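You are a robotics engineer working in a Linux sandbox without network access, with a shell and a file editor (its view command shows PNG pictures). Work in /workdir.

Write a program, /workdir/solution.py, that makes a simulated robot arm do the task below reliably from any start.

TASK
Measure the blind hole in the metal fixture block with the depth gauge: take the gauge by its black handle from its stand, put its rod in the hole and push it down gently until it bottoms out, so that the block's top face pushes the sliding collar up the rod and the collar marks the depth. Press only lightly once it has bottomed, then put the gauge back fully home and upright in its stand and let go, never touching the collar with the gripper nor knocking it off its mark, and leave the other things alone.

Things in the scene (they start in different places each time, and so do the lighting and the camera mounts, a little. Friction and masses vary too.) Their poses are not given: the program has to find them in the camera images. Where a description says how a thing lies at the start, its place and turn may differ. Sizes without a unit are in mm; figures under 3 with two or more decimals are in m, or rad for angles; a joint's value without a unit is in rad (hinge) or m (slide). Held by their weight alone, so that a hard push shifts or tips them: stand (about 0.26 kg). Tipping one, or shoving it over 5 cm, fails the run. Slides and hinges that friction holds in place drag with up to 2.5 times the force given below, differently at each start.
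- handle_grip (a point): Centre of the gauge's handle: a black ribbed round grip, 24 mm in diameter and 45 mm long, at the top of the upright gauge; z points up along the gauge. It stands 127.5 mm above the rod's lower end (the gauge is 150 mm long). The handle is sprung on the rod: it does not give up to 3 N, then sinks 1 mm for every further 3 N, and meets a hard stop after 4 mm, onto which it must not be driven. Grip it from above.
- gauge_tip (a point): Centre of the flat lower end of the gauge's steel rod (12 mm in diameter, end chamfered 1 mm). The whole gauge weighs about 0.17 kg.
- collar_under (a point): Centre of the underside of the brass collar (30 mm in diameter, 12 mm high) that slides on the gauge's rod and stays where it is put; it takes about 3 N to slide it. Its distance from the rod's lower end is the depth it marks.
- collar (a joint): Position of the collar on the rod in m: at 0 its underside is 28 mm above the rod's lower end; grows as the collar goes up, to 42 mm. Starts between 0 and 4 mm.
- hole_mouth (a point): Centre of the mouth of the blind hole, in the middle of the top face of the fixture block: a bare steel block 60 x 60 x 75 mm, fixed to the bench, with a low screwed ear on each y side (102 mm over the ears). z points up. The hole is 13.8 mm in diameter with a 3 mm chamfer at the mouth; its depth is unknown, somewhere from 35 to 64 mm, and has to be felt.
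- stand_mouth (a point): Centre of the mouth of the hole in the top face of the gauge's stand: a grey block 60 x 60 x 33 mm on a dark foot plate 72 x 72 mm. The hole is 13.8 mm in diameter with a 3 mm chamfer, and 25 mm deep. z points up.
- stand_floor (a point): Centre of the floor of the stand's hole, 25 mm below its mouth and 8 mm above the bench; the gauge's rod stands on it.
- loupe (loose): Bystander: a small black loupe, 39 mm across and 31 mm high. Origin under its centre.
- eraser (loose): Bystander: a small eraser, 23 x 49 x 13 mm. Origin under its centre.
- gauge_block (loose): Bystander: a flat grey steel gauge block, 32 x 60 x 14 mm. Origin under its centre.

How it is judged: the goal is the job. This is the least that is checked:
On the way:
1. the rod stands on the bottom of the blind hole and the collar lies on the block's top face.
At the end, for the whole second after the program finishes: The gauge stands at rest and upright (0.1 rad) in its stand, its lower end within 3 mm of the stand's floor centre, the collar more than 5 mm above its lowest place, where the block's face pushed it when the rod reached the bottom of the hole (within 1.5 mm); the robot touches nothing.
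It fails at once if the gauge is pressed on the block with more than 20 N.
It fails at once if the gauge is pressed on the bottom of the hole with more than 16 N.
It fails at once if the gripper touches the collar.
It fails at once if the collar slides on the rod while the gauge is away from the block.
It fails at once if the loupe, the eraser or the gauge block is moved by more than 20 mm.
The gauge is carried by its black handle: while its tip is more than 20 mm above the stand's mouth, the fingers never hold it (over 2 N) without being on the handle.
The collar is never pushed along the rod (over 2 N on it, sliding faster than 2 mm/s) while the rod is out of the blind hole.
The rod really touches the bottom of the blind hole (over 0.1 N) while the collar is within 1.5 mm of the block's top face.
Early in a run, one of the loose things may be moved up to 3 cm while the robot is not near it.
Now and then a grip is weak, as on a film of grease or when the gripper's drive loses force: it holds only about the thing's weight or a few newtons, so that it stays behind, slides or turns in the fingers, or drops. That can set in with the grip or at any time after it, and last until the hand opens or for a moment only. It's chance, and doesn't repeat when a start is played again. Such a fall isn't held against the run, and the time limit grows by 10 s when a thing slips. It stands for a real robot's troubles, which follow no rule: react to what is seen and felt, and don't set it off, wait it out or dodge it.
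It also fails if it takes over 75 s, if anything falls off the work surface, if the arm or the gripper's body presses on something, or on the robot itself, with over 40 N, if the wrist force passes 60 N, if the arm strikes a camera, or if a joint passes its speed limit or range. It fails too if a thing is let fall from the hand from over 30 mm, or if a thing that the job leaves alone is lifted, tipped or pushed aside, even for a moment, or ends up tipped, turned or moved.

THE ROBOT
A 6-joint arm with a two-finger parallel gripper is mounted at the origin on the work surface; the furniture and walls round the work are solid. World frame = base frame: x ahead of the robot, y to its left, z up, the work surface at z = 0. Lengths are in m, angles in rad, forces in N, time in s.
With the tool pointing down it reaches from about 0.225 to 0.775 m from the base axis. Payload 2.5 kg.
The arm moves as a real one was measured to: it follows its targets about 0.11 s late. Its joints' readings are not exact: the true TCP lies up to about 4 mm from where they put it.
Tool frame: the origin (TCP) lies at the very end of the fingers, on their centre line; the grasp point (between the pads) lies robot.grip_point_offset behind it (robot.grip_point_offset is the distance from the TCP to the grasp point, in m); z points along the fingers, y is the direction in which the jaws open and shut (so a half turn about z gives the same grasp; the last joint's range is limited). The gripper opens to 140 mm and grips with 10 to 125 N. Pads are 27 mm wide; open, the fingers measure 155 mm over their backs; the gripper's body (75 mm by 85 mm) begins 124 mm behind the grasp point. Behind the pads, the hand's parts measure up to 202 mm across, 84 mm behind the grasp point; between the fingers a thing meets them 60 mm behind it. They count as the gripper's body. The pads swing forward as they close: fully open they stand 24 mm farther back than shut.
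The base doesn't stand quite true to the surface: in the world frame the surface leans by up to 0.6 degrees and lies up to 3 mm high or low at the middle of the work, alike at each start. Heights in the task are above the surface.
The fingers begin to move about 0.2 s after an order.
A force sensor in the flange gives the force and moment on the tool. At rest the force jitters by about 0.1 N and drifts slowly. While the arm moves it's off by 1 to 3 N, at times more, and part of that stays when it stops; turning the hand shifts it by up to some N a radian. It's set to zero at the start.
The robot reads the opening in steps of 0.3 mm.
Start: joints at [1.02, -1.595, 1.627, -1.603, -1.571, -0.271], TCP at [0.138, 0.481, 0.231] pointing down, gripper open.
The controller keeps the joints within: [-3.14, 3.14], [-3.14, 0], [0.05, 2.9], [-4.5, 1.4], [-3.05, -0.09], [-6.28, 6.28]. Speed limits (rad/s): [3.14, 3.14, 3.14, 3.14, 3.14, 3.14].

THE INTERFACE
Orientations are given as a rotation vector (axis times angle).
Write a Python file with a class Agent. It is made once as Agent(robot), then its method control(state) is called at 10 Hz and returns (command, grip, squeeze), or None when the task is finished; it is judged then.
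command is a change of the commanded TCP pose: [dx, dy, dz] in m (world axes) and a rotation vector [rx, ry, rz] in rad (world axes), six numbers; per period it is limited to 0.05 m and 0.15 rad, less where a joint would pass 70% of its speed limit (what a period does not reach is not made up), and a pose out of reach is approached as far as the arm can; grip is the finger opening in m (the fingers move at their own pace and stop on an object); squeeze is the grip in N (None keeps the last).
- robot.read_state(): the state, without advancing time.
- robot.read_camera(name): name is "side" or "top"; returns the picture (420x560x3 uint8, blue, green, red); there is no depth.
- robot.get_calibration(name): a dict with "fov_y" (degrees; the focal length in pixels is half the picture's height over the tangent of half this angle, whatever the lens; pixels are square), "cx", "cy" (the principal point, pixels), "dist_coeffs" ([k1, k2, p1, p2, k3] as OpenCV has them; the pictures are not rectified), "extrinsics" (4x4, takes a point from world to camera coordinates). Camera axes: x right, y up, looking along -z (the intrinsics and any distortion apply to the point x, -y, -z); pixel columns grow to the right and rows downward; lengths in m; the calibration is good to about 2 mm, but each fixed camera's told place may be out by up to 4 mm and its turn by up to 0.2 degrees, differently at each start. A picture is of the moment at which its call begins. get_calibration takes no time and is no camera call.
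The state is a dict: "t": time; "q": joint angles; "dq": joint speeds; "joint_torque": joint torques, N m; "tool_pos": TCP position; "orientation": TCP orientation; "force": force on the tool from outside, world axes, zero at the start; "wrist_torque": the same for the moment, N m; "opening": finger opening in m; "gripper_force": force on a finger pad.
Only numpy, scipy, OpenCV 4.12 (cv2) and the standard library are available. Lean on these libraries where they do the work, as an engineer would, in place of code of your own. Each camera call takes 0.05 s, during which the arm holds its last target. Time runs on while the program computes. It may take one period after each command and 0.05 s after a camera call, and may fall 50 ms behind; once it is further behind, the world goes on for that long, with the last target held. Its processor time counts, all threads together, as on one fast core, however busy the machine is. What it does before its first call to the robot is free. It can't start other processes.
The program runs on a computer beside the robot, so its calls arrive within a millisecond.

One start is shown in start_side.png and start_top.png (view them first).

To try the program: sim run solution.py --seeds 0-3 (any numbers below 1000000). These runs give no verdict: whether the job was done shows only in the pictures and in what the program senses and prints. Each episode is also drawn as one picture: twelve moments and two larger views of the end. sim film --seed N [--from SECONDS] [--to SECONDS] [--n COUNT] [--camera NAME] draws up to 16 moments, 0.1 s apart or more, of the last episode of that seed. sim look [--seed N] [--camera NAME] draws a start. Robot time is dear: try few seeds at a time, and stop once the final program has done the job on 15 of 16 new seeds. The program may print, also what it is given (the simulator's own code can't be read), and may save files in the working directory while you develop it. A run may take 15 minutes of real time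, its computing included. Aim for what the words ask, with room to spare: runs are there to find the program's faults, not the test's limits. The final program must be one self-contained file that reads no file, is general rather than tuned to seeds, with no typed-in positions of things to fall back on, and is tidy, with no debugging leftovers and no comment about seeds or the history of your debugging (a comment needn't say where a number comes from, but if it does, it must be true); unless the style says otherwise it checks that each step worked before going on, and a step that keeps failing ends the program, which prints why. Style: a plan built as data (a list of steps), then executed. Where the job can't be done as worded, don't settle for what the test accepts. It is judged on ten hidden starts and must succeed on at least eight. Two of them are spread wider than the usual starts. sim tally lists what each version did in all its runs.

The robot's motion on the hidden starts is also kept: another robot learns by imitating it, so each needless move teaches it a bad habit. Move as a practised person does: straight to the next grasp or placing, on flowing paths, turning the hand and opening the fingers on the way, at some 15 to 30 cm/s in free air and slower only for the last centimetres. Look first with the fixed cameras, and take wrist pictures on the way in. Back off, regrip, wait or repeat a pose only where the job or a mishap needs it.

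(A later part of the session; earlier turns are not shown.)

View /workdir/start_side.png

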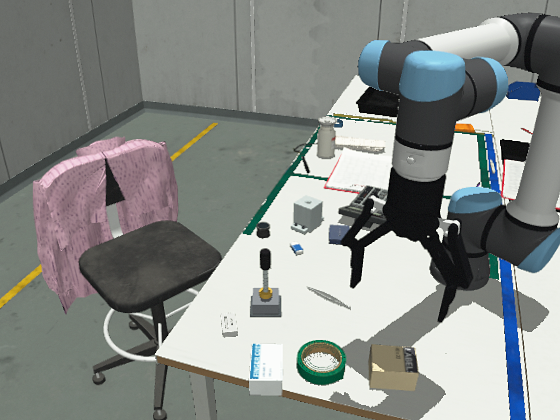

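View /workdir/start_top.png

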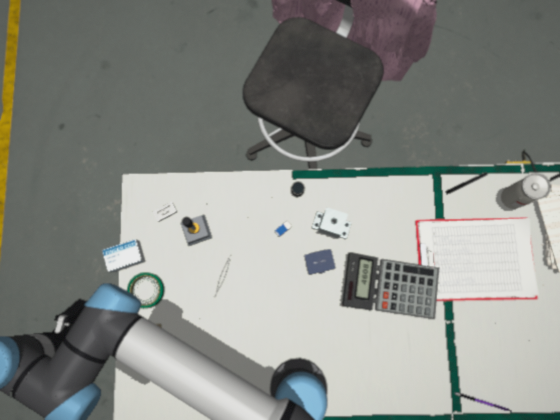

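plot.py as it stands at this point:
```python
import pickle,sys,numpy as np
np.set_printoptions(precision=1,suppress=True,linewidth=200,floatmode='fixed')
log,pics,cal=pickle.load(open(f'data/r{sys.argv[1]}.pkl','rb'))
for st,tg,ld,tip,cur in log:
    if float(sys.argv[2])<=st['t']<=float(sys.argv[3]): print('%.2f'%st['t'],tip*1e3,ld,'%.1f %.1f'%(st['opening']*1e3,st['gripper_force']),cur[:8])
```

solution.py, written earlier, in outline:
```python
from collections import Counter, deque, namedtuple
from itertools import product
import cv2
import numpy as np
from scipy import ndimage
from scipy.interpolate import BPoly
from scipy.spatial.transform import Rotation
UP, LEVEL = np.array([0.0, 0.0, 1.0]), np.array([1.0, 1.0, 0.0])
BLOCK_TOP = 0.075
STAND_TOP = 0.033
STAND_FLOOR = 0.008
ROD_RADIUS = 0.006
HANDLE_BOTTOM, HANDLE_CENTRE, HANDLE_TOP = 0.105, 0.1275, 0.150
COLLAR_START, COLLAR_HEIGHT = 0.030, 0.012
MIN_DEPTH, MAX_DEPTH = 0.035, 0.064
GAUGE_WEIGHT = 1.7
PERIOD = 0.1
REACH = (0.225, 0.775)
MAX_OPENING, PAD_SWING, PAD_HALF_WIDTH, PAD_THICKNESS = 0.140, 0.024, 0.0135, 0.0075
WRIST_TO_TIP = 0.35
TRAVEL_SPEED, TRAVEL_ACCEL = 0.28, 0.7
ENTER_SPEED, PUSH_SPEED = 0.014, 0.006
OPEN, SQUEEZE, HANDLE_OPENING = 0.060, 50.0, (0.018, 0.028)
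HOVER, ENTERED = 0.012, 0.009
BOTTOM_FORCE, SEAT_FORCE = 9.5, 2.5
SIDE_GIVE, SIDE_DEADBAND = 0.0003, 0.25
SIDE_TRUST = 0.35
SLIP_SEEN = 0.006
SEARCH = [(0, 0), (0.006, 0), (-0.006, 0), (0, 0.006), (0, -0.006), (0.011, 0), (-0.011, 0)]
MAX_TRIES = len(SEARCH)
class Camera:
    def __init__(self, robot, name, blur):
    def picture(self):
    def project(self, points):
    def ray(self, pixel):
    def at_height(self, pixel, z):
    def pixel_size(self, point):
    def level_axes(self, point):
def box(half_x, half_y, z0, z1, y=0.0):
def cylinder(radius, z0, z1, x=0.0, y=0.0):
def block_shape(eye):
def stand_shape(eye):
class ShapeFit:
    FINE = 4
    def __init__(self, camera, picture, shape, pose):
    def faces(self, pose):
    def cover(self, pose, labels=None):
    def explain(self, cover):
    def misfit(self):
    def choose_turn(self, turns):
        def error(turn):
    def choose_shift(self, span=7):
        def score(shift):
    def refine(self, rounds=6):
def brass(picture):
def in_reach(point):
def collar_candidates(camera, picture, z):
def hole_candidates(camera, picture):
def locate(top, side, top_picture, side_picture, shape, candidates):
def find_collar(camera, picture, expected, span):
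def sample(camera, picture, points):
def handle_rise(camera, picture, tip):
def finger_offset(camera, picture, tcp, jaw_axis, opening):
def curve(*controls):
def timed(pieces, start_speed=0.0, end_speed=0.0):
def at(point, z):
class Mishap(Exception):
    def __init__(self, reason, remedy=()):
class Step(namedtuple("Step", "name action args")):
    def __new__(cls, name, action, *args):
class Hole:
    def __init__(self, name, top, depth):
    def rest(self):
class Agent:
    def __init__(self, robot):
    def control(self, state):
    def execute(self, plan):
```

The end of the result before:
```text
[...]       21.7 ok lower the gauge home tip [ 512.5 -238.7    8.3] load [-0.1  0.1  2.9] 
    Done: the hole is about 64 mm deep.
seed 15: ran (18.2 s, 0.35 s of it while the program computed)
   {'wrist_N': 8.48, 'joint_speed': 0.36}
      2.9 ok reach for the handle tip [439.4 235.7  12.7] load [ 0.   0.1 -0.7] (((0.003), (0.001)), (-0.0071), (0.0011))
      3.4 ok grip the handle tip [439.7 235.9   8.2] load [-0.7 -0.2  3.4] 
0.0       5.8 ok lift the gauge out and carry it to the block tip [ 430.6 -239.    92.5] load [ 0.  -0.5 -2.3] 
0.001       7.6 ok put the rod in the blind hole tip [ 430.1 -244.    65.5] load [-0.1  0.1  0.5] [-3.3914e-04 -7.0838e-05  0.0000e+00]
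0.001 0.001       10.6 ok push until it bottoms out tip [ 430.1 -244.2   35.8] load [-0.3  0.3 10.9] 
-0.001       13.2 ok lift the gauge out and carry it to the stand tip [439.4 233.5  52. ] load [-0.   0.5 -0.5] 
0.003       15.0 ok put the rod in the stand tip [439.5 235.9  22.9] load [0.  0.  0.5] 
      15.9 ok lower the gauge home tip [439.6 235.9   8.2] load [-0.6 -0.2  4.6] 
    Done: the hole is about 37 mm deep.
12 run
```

```bash
cd /workdir; python plot.py 5 6.8 12; python - <<'E'
import pickle,numpy as np,cv2
for s in range(16):
    log,pics,cal=pickle.load(open(f'data/r{s}.pkl','rb'))
    f=np.array([l[2][2] for l in log if l[4].startswith('push')]); z=np.array([l[3][2] for l in log if l[4].startswith('push')])
    g=[l[0]['gripper_force'] for l in log if l[4][:4] in('lift','put ','push')]
    e=np.array([l[2] for l in log if l[4].startswith('put the rod in the b')][4:])
    if len(f): print(s,'free %.1f plateau %.1f max %.1f'%(np.median(f[:6]),np.median(f[z<.040][:-5]) if (z<.04).sum()>6 else -1,f.max()),'contact at',round(75-1e3*z[np.argmax(f>2.3)],1),'grip',round(min(g)),'enter',np.abs(e).max(0).round(1))
log,pics,cal=pickle.load(open(f'data/r5.pkl','rb'))
cv2.imwrite('pics/a.png',np.hstack([cv2.resize(p[2][170:310,200:300],None,fx=4,fy=4,interpolation=cv2.INTER_NEAREST) for p in pics[4:9]]))
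E
```

View /workdir/pics/a.png

```text
6.87 [485.3 220.1  92.7] [-0.2  0.4 -2.6] 21.7 48.7 put the 
7.02 [485.9 224.6  86.7] [-0.1  0.0 -2.0] 21.7 48.7 put the 
7.12 [486.3 225.0  84.5] [-0.1 -0.1 -1.6] 21.7 48.7 put the 
7.22 [486.6 225.1  82.8] [-0.0 -0.1  0.1] 21.7 48.7 put the 
7.32 [486.7 225.2  81.8] [-0.1 -0.1  0.6] 21.7 48.7 put the 
7.42 [486.7 225.2  80.5] [-0.0 -0.1  0.2] 21.7 48.7 put the 
7.52 [486.8 225.2  79.3] [-0.0  0.0  0.2] 21.7 48.7 put the 
7.62 [486.8 225.2  78.0] [-0.0 -0.0 -0.1] 21.7 48.7 put the 
7.72 [486.8 225.2  76.7] [-0.1 -0.1 -0.1] 21.7 48.7 put the 
7.82 [486.8 225.2  75.3] [-0.0  0.0 -0.3] 21.7 48.7 put the 
7.92 [486.8 225.2  73.9] [-0.1 -0.1  0.0] 21.7 48.7 put the 
8.02 [486.9 225.2  72.7] [-0.8 -0.1  5.0] 21.7 49.1 put the 
8.12 [486.9 225.3  71.9] [-1.1 -0.1  6.8] 21.7 49.3 put the 
8.22 [486.8 225.2  72.1] [-0.8 -0.1  6.1] 21.7 49.3 put the 
8.32 [486.6 225.2  72.6] [-0.2 -0.0  4.9] 21.7 49.2 put the 
8.42 [486.4 225.2  73.1] [0.5 0.1 1.9] 21.7 48.9 put the 
8.52 [486.3 225.2  73.1] [0.3 0.1 1.9] 21.7 48.8 put the 
8.62 [486.5 225.2  72.7] [-0.3 -0.0  4.5] 21.7 49.1 put the 
8.72 [486.5 225.2  72.3] [-0.5 -0.0  5.8] 21.7 49.2 put the 
8.82 [486.4 225.2  72.4] [-0.5 -0.1  5.6] 21.7 49.2 put the 
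8.92 [486.3 225.2  72.8] [-0.1 -0.0  3.0] 21.7 49.1 put the 
9.02 [486.3 225.2  73.1] [ 0.3 -0.0  2.1] 21.7 48.9 put the 
9.12 [486.3 225.2  72.9] [ 0.1 -0.0  4.9] 21.7 49.0 put the 
9.22 [486.3 225.2  72.8] [ 0.1 -0.0  2.7] 21.7 49.0 put the 
9.32 [486.1 225.1  74.4] [-0.1 -0.1  0.5] 21.7 48.8 put the 
9.42 [486.2 225.1  77.7] [ 0.1 -0.0  0.6] 21.7 48.8 put the 
9.57 [486.5 224.6  80.1] [-0.1  0.1  0.2] 21.7 48.8 put the 
9.67 [487.5 222.5  80.9] [0.1 0.0 0.7] 21.7 48.8 put the 
9.77 [488.4 220.7  81.5] [ 0.1 -0.1  0.1] 21.7 48.8 put the 
9.87 [488.9 219.8  81.5] [ 0.0 -0.0  0.4] 21.7 48.8 put the 
9.97 [488.9 219.6  80.5] [ 0.1  0.0 -0.6] 21.7 48.8 put the 
10.07 [488.9 219.6  79.2] [ 0.1 -0.0  0.1] 21.7 48.8 put the 
10.17 [488.9 219.6  77.9] [ 0.1  0.0 -0.5] 21.7 48.8 put the 
10.27 [488.9 219.6  76.5] [ 0.1 -0.0 -0.9] 21.7 48.8 put the 
10.37 [488.9 219.6  75.1] [ 0.1 -0.0 -0.3] 21.7 48.8 put the 
10.47 [488.9 219.6  73.7] [ 0.0  0.1 -0.2] 21.7 48.8 put the 
10.57 [489.1 219.6  72.6] [-1.0 -0.2  5.9] 21.7 49.2 put the 
10.67 [489.1 219.7  71.8] [-1.3 -0.3  7.1] 21.7 49.4 put the 
10.77 [488.9 219.6  72.2] [-0.8 -0.2  6.9] 21.7 49.5 put the 
10.87 [488.7 219.6  72.8] [-0.1 -0.1  5.2] 21.7 49.2 put the 
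10.97 [488.5 219.5  73.2] [0.3 0.0 1.2] 21.7 48.8 put the 
11.07 [488.3 219.5  73.2] [0.1 0.0 2.8] 21.7 48.9 put the 
11.17 [488.4 219.5  72.8] [-0.4 -0.1  4.9] 21.7 49.2 put the 
11.27 [488.4 219.5  72.6] [-0.5 -0.2  5.4] 21.7 49.3 put the 
11.37 [488.4 219.5  72.8] [-0.3 -0.1  4.6] 21.7 49.3 put the 
11.47 [488.3 219.5  73.1] [-0.1 -0.0  4.1] 21.7 49.2 put the 
11.57 [488.2 219.5  73.2] [0.4 0.1 1.8] 21.7 48.9 put the 
11.67 [488.0 219.4  73.4] [-0.0 -0.0 -0.3] 21.7 48.8 put the 
11.77 [488.0 219.4  75.3] [-0.1 -0.0 -1.0] 21.7 48.8 put the 
11.87 [488.1 219.4  78.7] [-0.1 -0.0  0.0] 21.7 48.8 put the 
0 free -0.2 plateau 5.4 max 10.3 contact at 29.7 grip 49 enter [0.1 0.1 0.5]
1 free 0.2 plateau 7.6 max 10.0 contact at 30.6 grip 49 enter [0.  0.1 1.2]
2 free -0.2 plateau 2.9 max 10.1 contact at 29.8 grip 49 enter [0.1 0.1 1. ]
3 free -0.6 plateau 4.4 max 10.4 contact at 30.9 grip 49 enter [0.  0.1 1.2]
4 free 0.3 plateau 5.7 max 9.7 contact at 29.9 grip 49 enter [0.1 0.1 1.4]
6 free -0.1 plateau 3.8 max 10.3 contact at 27.0 grip 49 enter [0.2 0.2 1.2]
7 free -0.2 plateau 6.8 max 10.1 contact at 33.9 grip 49 enter [0.1 0.1 0.4]
8 free 0.6 plateau 7.4 max 9.9 contact at 27.0 grip 49 enter [0.  0.1 0.8]
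9 free 0.0 plateau 7.9 max 9.6 contact at 30.5 grip 49 enter [0.  0.1 0.7]
10 free 0.5 plateau 7.8 max 10.1 contact at 26.8 grip 49 enter [0.1 0.1 0.6]
11 free 0.1 plateau 3.5 max 9.9 contact at 29.1 grip 49 enter [0.2 0.5 3. ]
12 free 0.3 plateau 5.6 max 9.9 contact at 31.6 grip 49 enter [0.1 0.2 0.7]
13 free 0.7 plateau 5.4 max 9.9 contact at 32.0 grip 49 enter [0.  0.1 1. ]
14 free 1.3 plateau 6.6 max 10.1 contact at 30.2 grip 49 enter [0.  0.1 1.5]
15 free 0.5 plateau 3.6 max 10.1 contact at 27.1 grip 49 enter [0.1 0.1 1. ]
```

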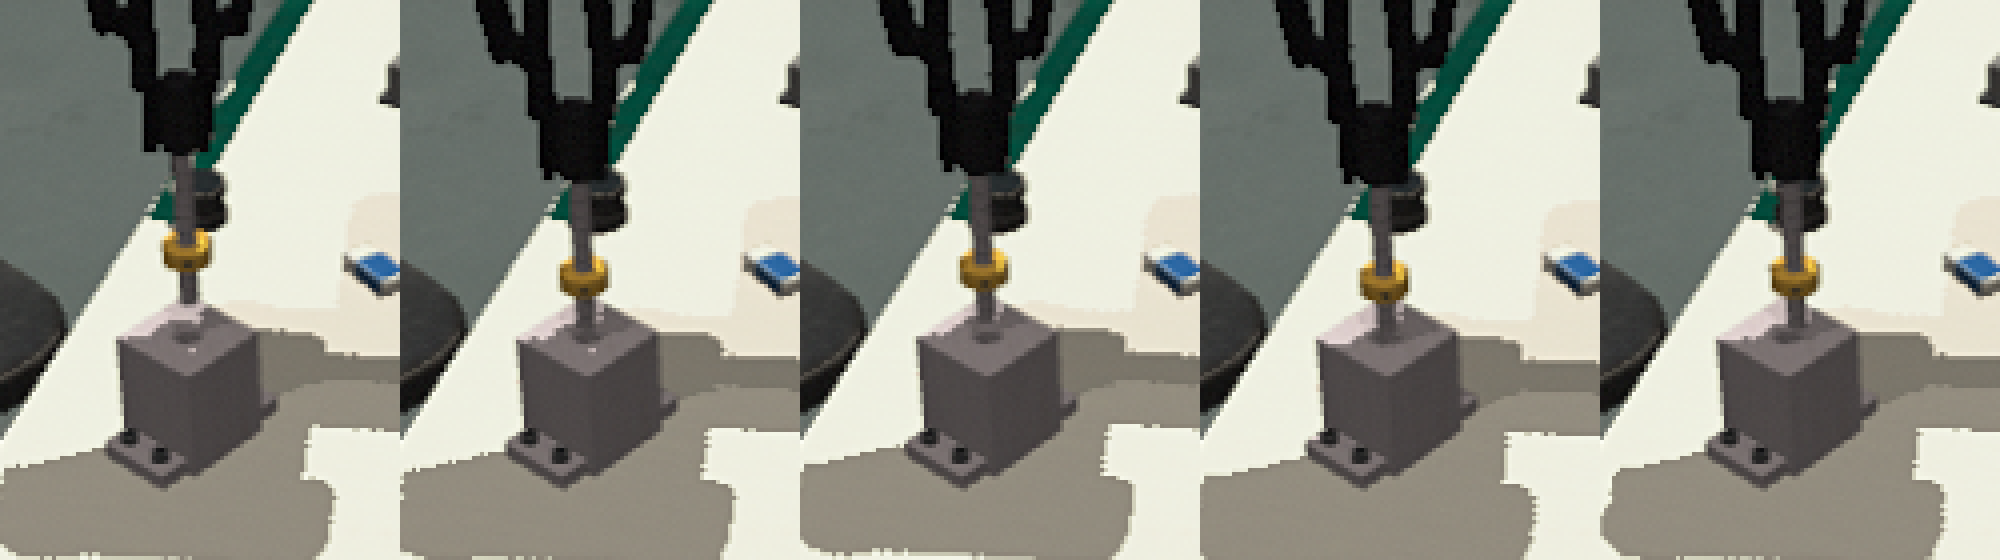

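```bash
cd /workdir; python plot.py 5 3.8 6.9;python plot.py 5 12 25 | awk 'NR%1==0' | grep -E ' (7[0-3]|6.)\.[0-9]\] ' | awk 'NR%3==1'; python - <<'E'
import pickle,numpy as np,cv2
from solution import *
log,pics,cal=pickle.load(open(f'data/r5.pkl','rb'))
class R:
    def get_calibration(s,n): return cal[n]
c=Camera(R(),'side',.4)
ims=[]
for p in pics[2:]:
    tcp=p[1]['tool_pos']; u,v=c.project(tcp-.06*UP).astype(int)
    px=find_collar(c,p[2].astype(np.float32),tcp-.073*UP,.02)
    print(p[3],tcp.round(4),px-c.project(tcp-.0727*UP) if px is not None else None)
    ims.append(cv2.resize(p[2][v-45:v+35,u-17:u+17],None,fx=6,fy=6,interpolation=cv2.INTER_NEAREST))
cv2.imwrite('pics/a.png',np.hstack(ims))
E
```

View /workdir/pics/a.png

```text
3.82 [ 433.4 -225.6   36.8] [-0.1 -0.1 -0.6] 60.0 0.0 reach fo
3.92 [ 433.1 -224.3   22.2] [-0.1 -0.1 -1.6] 60.0 0.0 reach fo
4.02 [ 432.9 -223.7   12.7] [-0.1 -0.1 -0.4] 60.0 0.0 grip the
4.12 [ 432.9 -223.6    8.8] [-0.2 -0.2  0.1] 60.0 0.0 grip the
4.22 [ 433.0 -223.7    8.1] [-0.1 -0.2  0.4] 60.0 0.0 grip the
4.32 [ 433.0 -223.7    8.0] [-0.1 -0.1 -0.2] 37.6 0.0 grip the
4.42 [ 433.1 -223.8    8.1] [-0.5 -0.0  3.6] 21.7 48.9 grip the
4.52 [ 433.1 -223.8    8.2] [-0.6 -0.0  3.3] 21.7 48.9 lift the
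4.62 [ 432.9 -223.6    8.7] [-0.1 -0.1 -1.4] 21.7 48.7 lift the
4.72 [ 432.8 -223.5   12.7] [-0.0 -0.0 -2.4] 21.7 48.7 lift the
4.82 [ 432.8 -223.5   22.8] [-0.1 -0.0 -4.0] 21.7 48.7 lift the
4.97 [ 433.1 -223.1   39.4] [-0.2 -0.1 -2.8] 21.7 48.7 lift the
5.07 [ 433.5 -219.0   51.4] [-0.1 -0.5 -1.7] 21.7 48.7 lift the
5.17 [ 435.0 -207.7   64.5] [-0.2 -0.7 -0.8] 21.7 48.7 lift the
5.27 [ 437.5 -188.4   76.8] [-0.1 -0.4 -1.4] 21.7 48.7 lift the
5.37 [ 440.5 -163.7   87.0] [-0.1 -0.2 -1.6] 21.7 48.7 lift the
5.47 [ 443.7 -137.3   94.7] [-0.1 -0.2 -2.6] 21.7 48.7 lift the
5.57 [ 446.8 -110.3  100.5] [-0.1 -0.1 -2.0] 21.7 48.7 lift the
5.67 [450.0 -83.0 105.0] [-0.1 -0.1 -2.1] 21.7 48.7 lift the
5.77 [453.3 -55.6 108.5] [-0.1 -0.1 -0.7] 21.7 48.7 lift the
5.87 [456.5 -28.1 111.1] [-0.1 -0.0 -0.3] 21.7 48.7 lift the
5.97 [459.8  -0.5 112.9] [-0.0 -0.1 -0.7] 21.7 48.7 lift the
6.07 [463.0  27.1 114.1] [-0.0 -0.3 -0.9] 21.7 48.7 lift the
6.17 [466.3  54.7 114.7] [-0.1 -0.1 -1.2] 21.7 48.7 lift the
6.27 [469.5  82.3 114.5] [-0.0 -0.0 -2.8] 21.7 48.7 lift the
6.37 [472.8 109.9 113.6] [-0.1 -0.2 -2.2] 21.7 48.7 lift the
6.47 [476.1 137.5 111.8] [-0.1 -0.2 -2.2] 21.7 48.7 lift the
6.57 [479.3 164.7 108.9] [-0.1 -0.0 -1.6] 21.7 48.7 lift the
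6.67 [482.1 189.7 104.5] [-0.0  0.1 -0.3] 21.7 48.7 lift the
6.77 [484.2 208.7  98.9] [-0.1  0.3 -1.3] 21.7 48.7 lift the
6.87 [485.3 220.1  92.7] [-0.2  0.4 -2.6] 21.7 48.7 put the 
12.92 [484.6 230.8  73.8] [-0.2  0.0  0.3] 21.7 48.8 put the 
13.22 [484.6 230.8  72.3] [-0.7 -0.3  5.8] 21.7 49.4 put the 
13.52 [484.2 230.6  73.0] [-0.0 -0.1  3.8] 21.7 49.0 put the 
13.82 [484.2 230.6  72.6] [-0.2 -0.1  4.7] 21.7 49.3 put the 
14.12 [484.0 230.6  73.3] [-0.1 -0.0 -0.3] 21.7 48.8 put the 
15.77 [481.3 223.1  72.3] [-1.0 -0.3  7.2] 21.7 49.3 put the 
16.07 [480.7 222.9  73.3] [-0.1 -0.1  0.9] 21.7 48.7 put the 
16.37 [480.6 222.9  72.5] [-0.5 -0.2  6.0] 21.7 49.4 put the 
16.67 [480.2 222.7  73.2] [-0.0 -0.1  2.8] 21.7 48.9 put the 
18.12 [492.4 227.4  73.5] [ 0.1 -0.1 -0.2] 21.7 48.7 put the 
18.42 [492.3 227.3  72.1] [-0.7 -0.2  7.4] 21.7 49.4 put the 
18.72 [491.7 227.1  73.1] [ 0.2 -0.0  2.6] 21.7 48.9 put the 
19.02 [491.8 227.1  72.7] [-0.4 -0.2  5.2] 21.7 49.3 put the 
19.32 [491.5 227.0  73.3] [-0.1 -0.1  0.0] 21.7 48.8 put the 
20.77 [490.8 215.0  72.2] [-1.2 -0.4  7.2] 21.7 49.4 put the 
21.07 [490.2 214.8  73.3] [-0.0 -0.2  0.7] 21.7 48.8 put the 
21.37 [490.3 214.7  72.2] [-0.9 -0.4  7.6] 21.7 49.4 put the 
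21.67 [489.6 214.5  73.4] [ 0.1 -0.2  0.5] 21.7 48.8 put the 
21.97 [489.8 214.5  72.1] [-1.0 -0.3  7.2] 21.7 49.4 put the 
23.42 [482.8 235.5  73.9] [-0.1  0.0  0.7] 21.7 48.7 put the 
23.72 [482.8 235.5  72.5] [-0.8 -0.2  5.7] 21.7 49.4 put the 
24.02 [482.3 235.4  73.1] [-0.5 -0.1  4.5] 21.7 49.1 put the 
24.32 [482.1 235.4  73.0] [-0.2 -0.1  4.0] 21.7 49.2 put the 
24.62 [481.9 235.3  72.4] [-0.8 -0.2  5.2] 21.7 49.3 put the 
reach for the handle [ 0.4317 -0.2231  0.1786] None
lift the gauge out and carry it to the block [ 0.4328 -0.2235  0.1315] [-0.0789595  -0.18867886]
put the rod in the blind hole [0.4853 0.2201 0.2014] [ 0.36850463 -0.73335303]
put the rod in the blind hole [0.4862 0.2251 0.1864] [ 0.2452236  -0.44342478]
put the rod in the blind hole [0.4881 0.2194 0.1874] [ 0.26850217 -0.5397258 ]
put the rod in the blind hole [0.4839 0.2306 0.1872] [ 0.23534107 -0.52331392]
put the rod in the blind hole [0.4802 0.2227 0.1861] [ 0.20480615 -0.51275386]
put the rod in the blind hole [0.4915 0.227  0.1871] [ 0.27983911 -0.47555988]
put the rod in the blind hole [0.4892 0.2144 0.1868] [ 0.36523035 -0.51591385]
```

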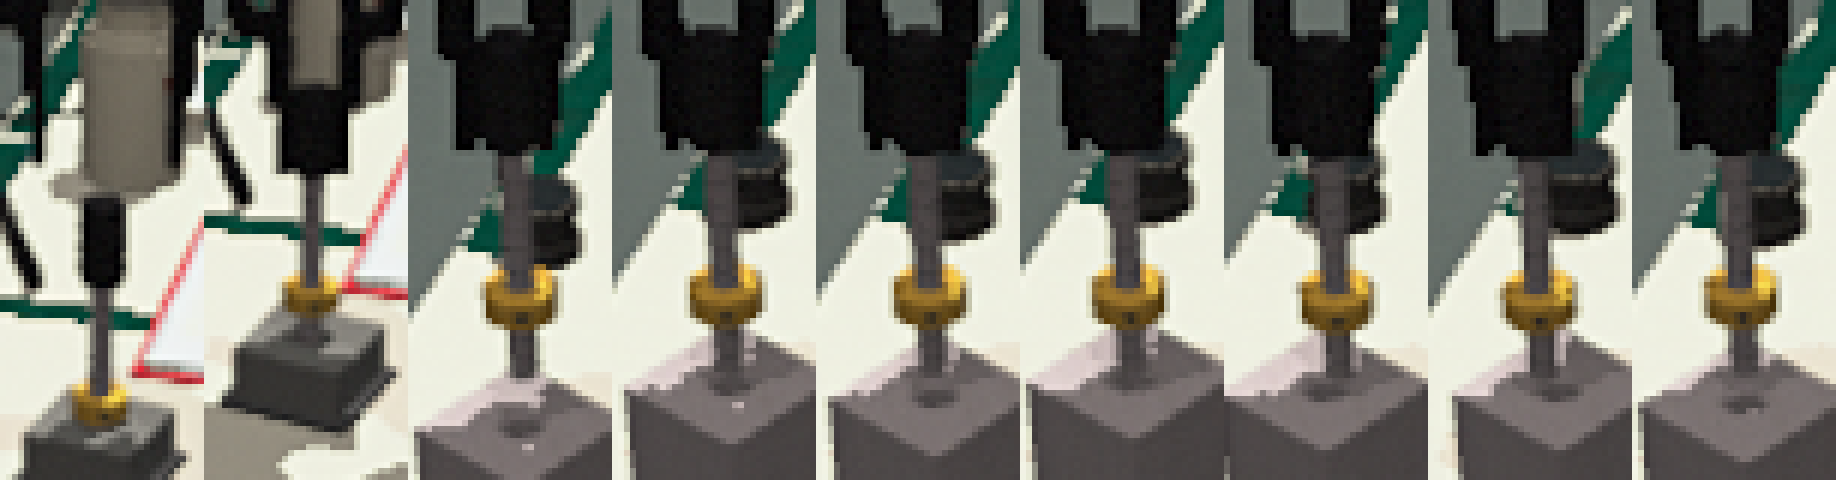

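```bash
cd /workdir; sim film --seed 5 --from 8.0 --to 13.5 --n 4 --camera side; python plot.py 11 5.9 7.6; python - <<'E'
import pickle,numpy as np,cv2
from solution import *
rows=[]
for s in (5,7,1,12,13,3):
    log,pics,cal=pickle.load(open(f'data/r{s}.pkl','rb'))
    class R:
        def get_calibration(s,n): return cal[n]
    c=Camera(R(),'side',.4); t=Camera(R(),'top',.4)
    p=[p for p in pics if p[3].startswith('put')][0]
    h=at(p[1]['tool_pos'],.075)+[0,.004,0]
    u,v=c.project(h).astype(int); a=pics[1][2][v-12:v+13,u-12:u+13]
    u,v=t.project(h).astype(int); b=pics[0][2][v-12:v+13,u-12:u+13]
    rows.append(cv2.resize(np.vstack([a,b]),None,fx=12,fy=12,interpolation=cv2.INTER_NEAREST))
cv2.imwrite('pics/a.png',np.hstack(rows))
E
```

View /workdir/pics/a.png

```text
picture: /workdir/pics/part_0_5.png
5.96 [ 536.1 -214.0   84.5] [-0.1  0.1 -0.9] 21.7 48.7 put the 
6.06 [ 535.3 -214.3   82.8] [-0.1  0.0 -0.1] 21.7 48.7 put the 
6.16 [ 534.9 -214.4   81.8] [-0.0  0.0  0.1] 21.7 48.7 put the 
6.26 [ 534.9 -214.4   80.5] [-0.0  0.0  0.1] 21.7 48.7 put the 
6.36 [ 534.8 -214.5   79.1] [-0.0  0.0  0.2] 21.7 48.7 put the 
6.46 [ 534.8 -214.4   77.7] [-0.0  0.0 -0.2] 21.7 48.7 put the 
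6.56 [ 534.9 -214.5   76.4] [-0.2  0.1  3.0] 21.7 48.9 put the 
6.66 [ 534.8 -214.4   75.2] [ 0.1  0.4 -0.0] 21.7 48.8 put the 
6.76 [ 534.9 -214.4   74.5] [ 0.1  0.5 -0.2] 21.7 48.8 put the 
6.86 [ 534.9 -214.3   73.2] [ 0.1  0.5 -0.7] 21.7 48.8 put the 
6.96 [ 534.9 -214.3   71.8] [ 0.1  0.4 -0.6] 21.7 48.8 put the 
7.06 [ 534.9 -214.2   70.4] [ 0.1  0.3 -0.2] 21.7 48.7 put the 
7.16 [ 534.9 -214.2   69.0] [0.1 0.3 0.1] 21.7 48.8 put the 
7.26 [ 534.9 -214.2   67.7] [0.0 0.2 0.1] 21.7 48.7 put the 
7.36 [ 534.9 -214.2   66.3] [ 0.0  0.2 -0.2] 21.7 48.7 put the 
7.46 [ 534.9 -214.1   64.9] [ 0.0  0.2 -0.1] 21.7 48.7 push unt
7.56 [ 535.0 -214.2   63.2] [-0.0  0.3  0.7] 21.7 48.7 push unt
```

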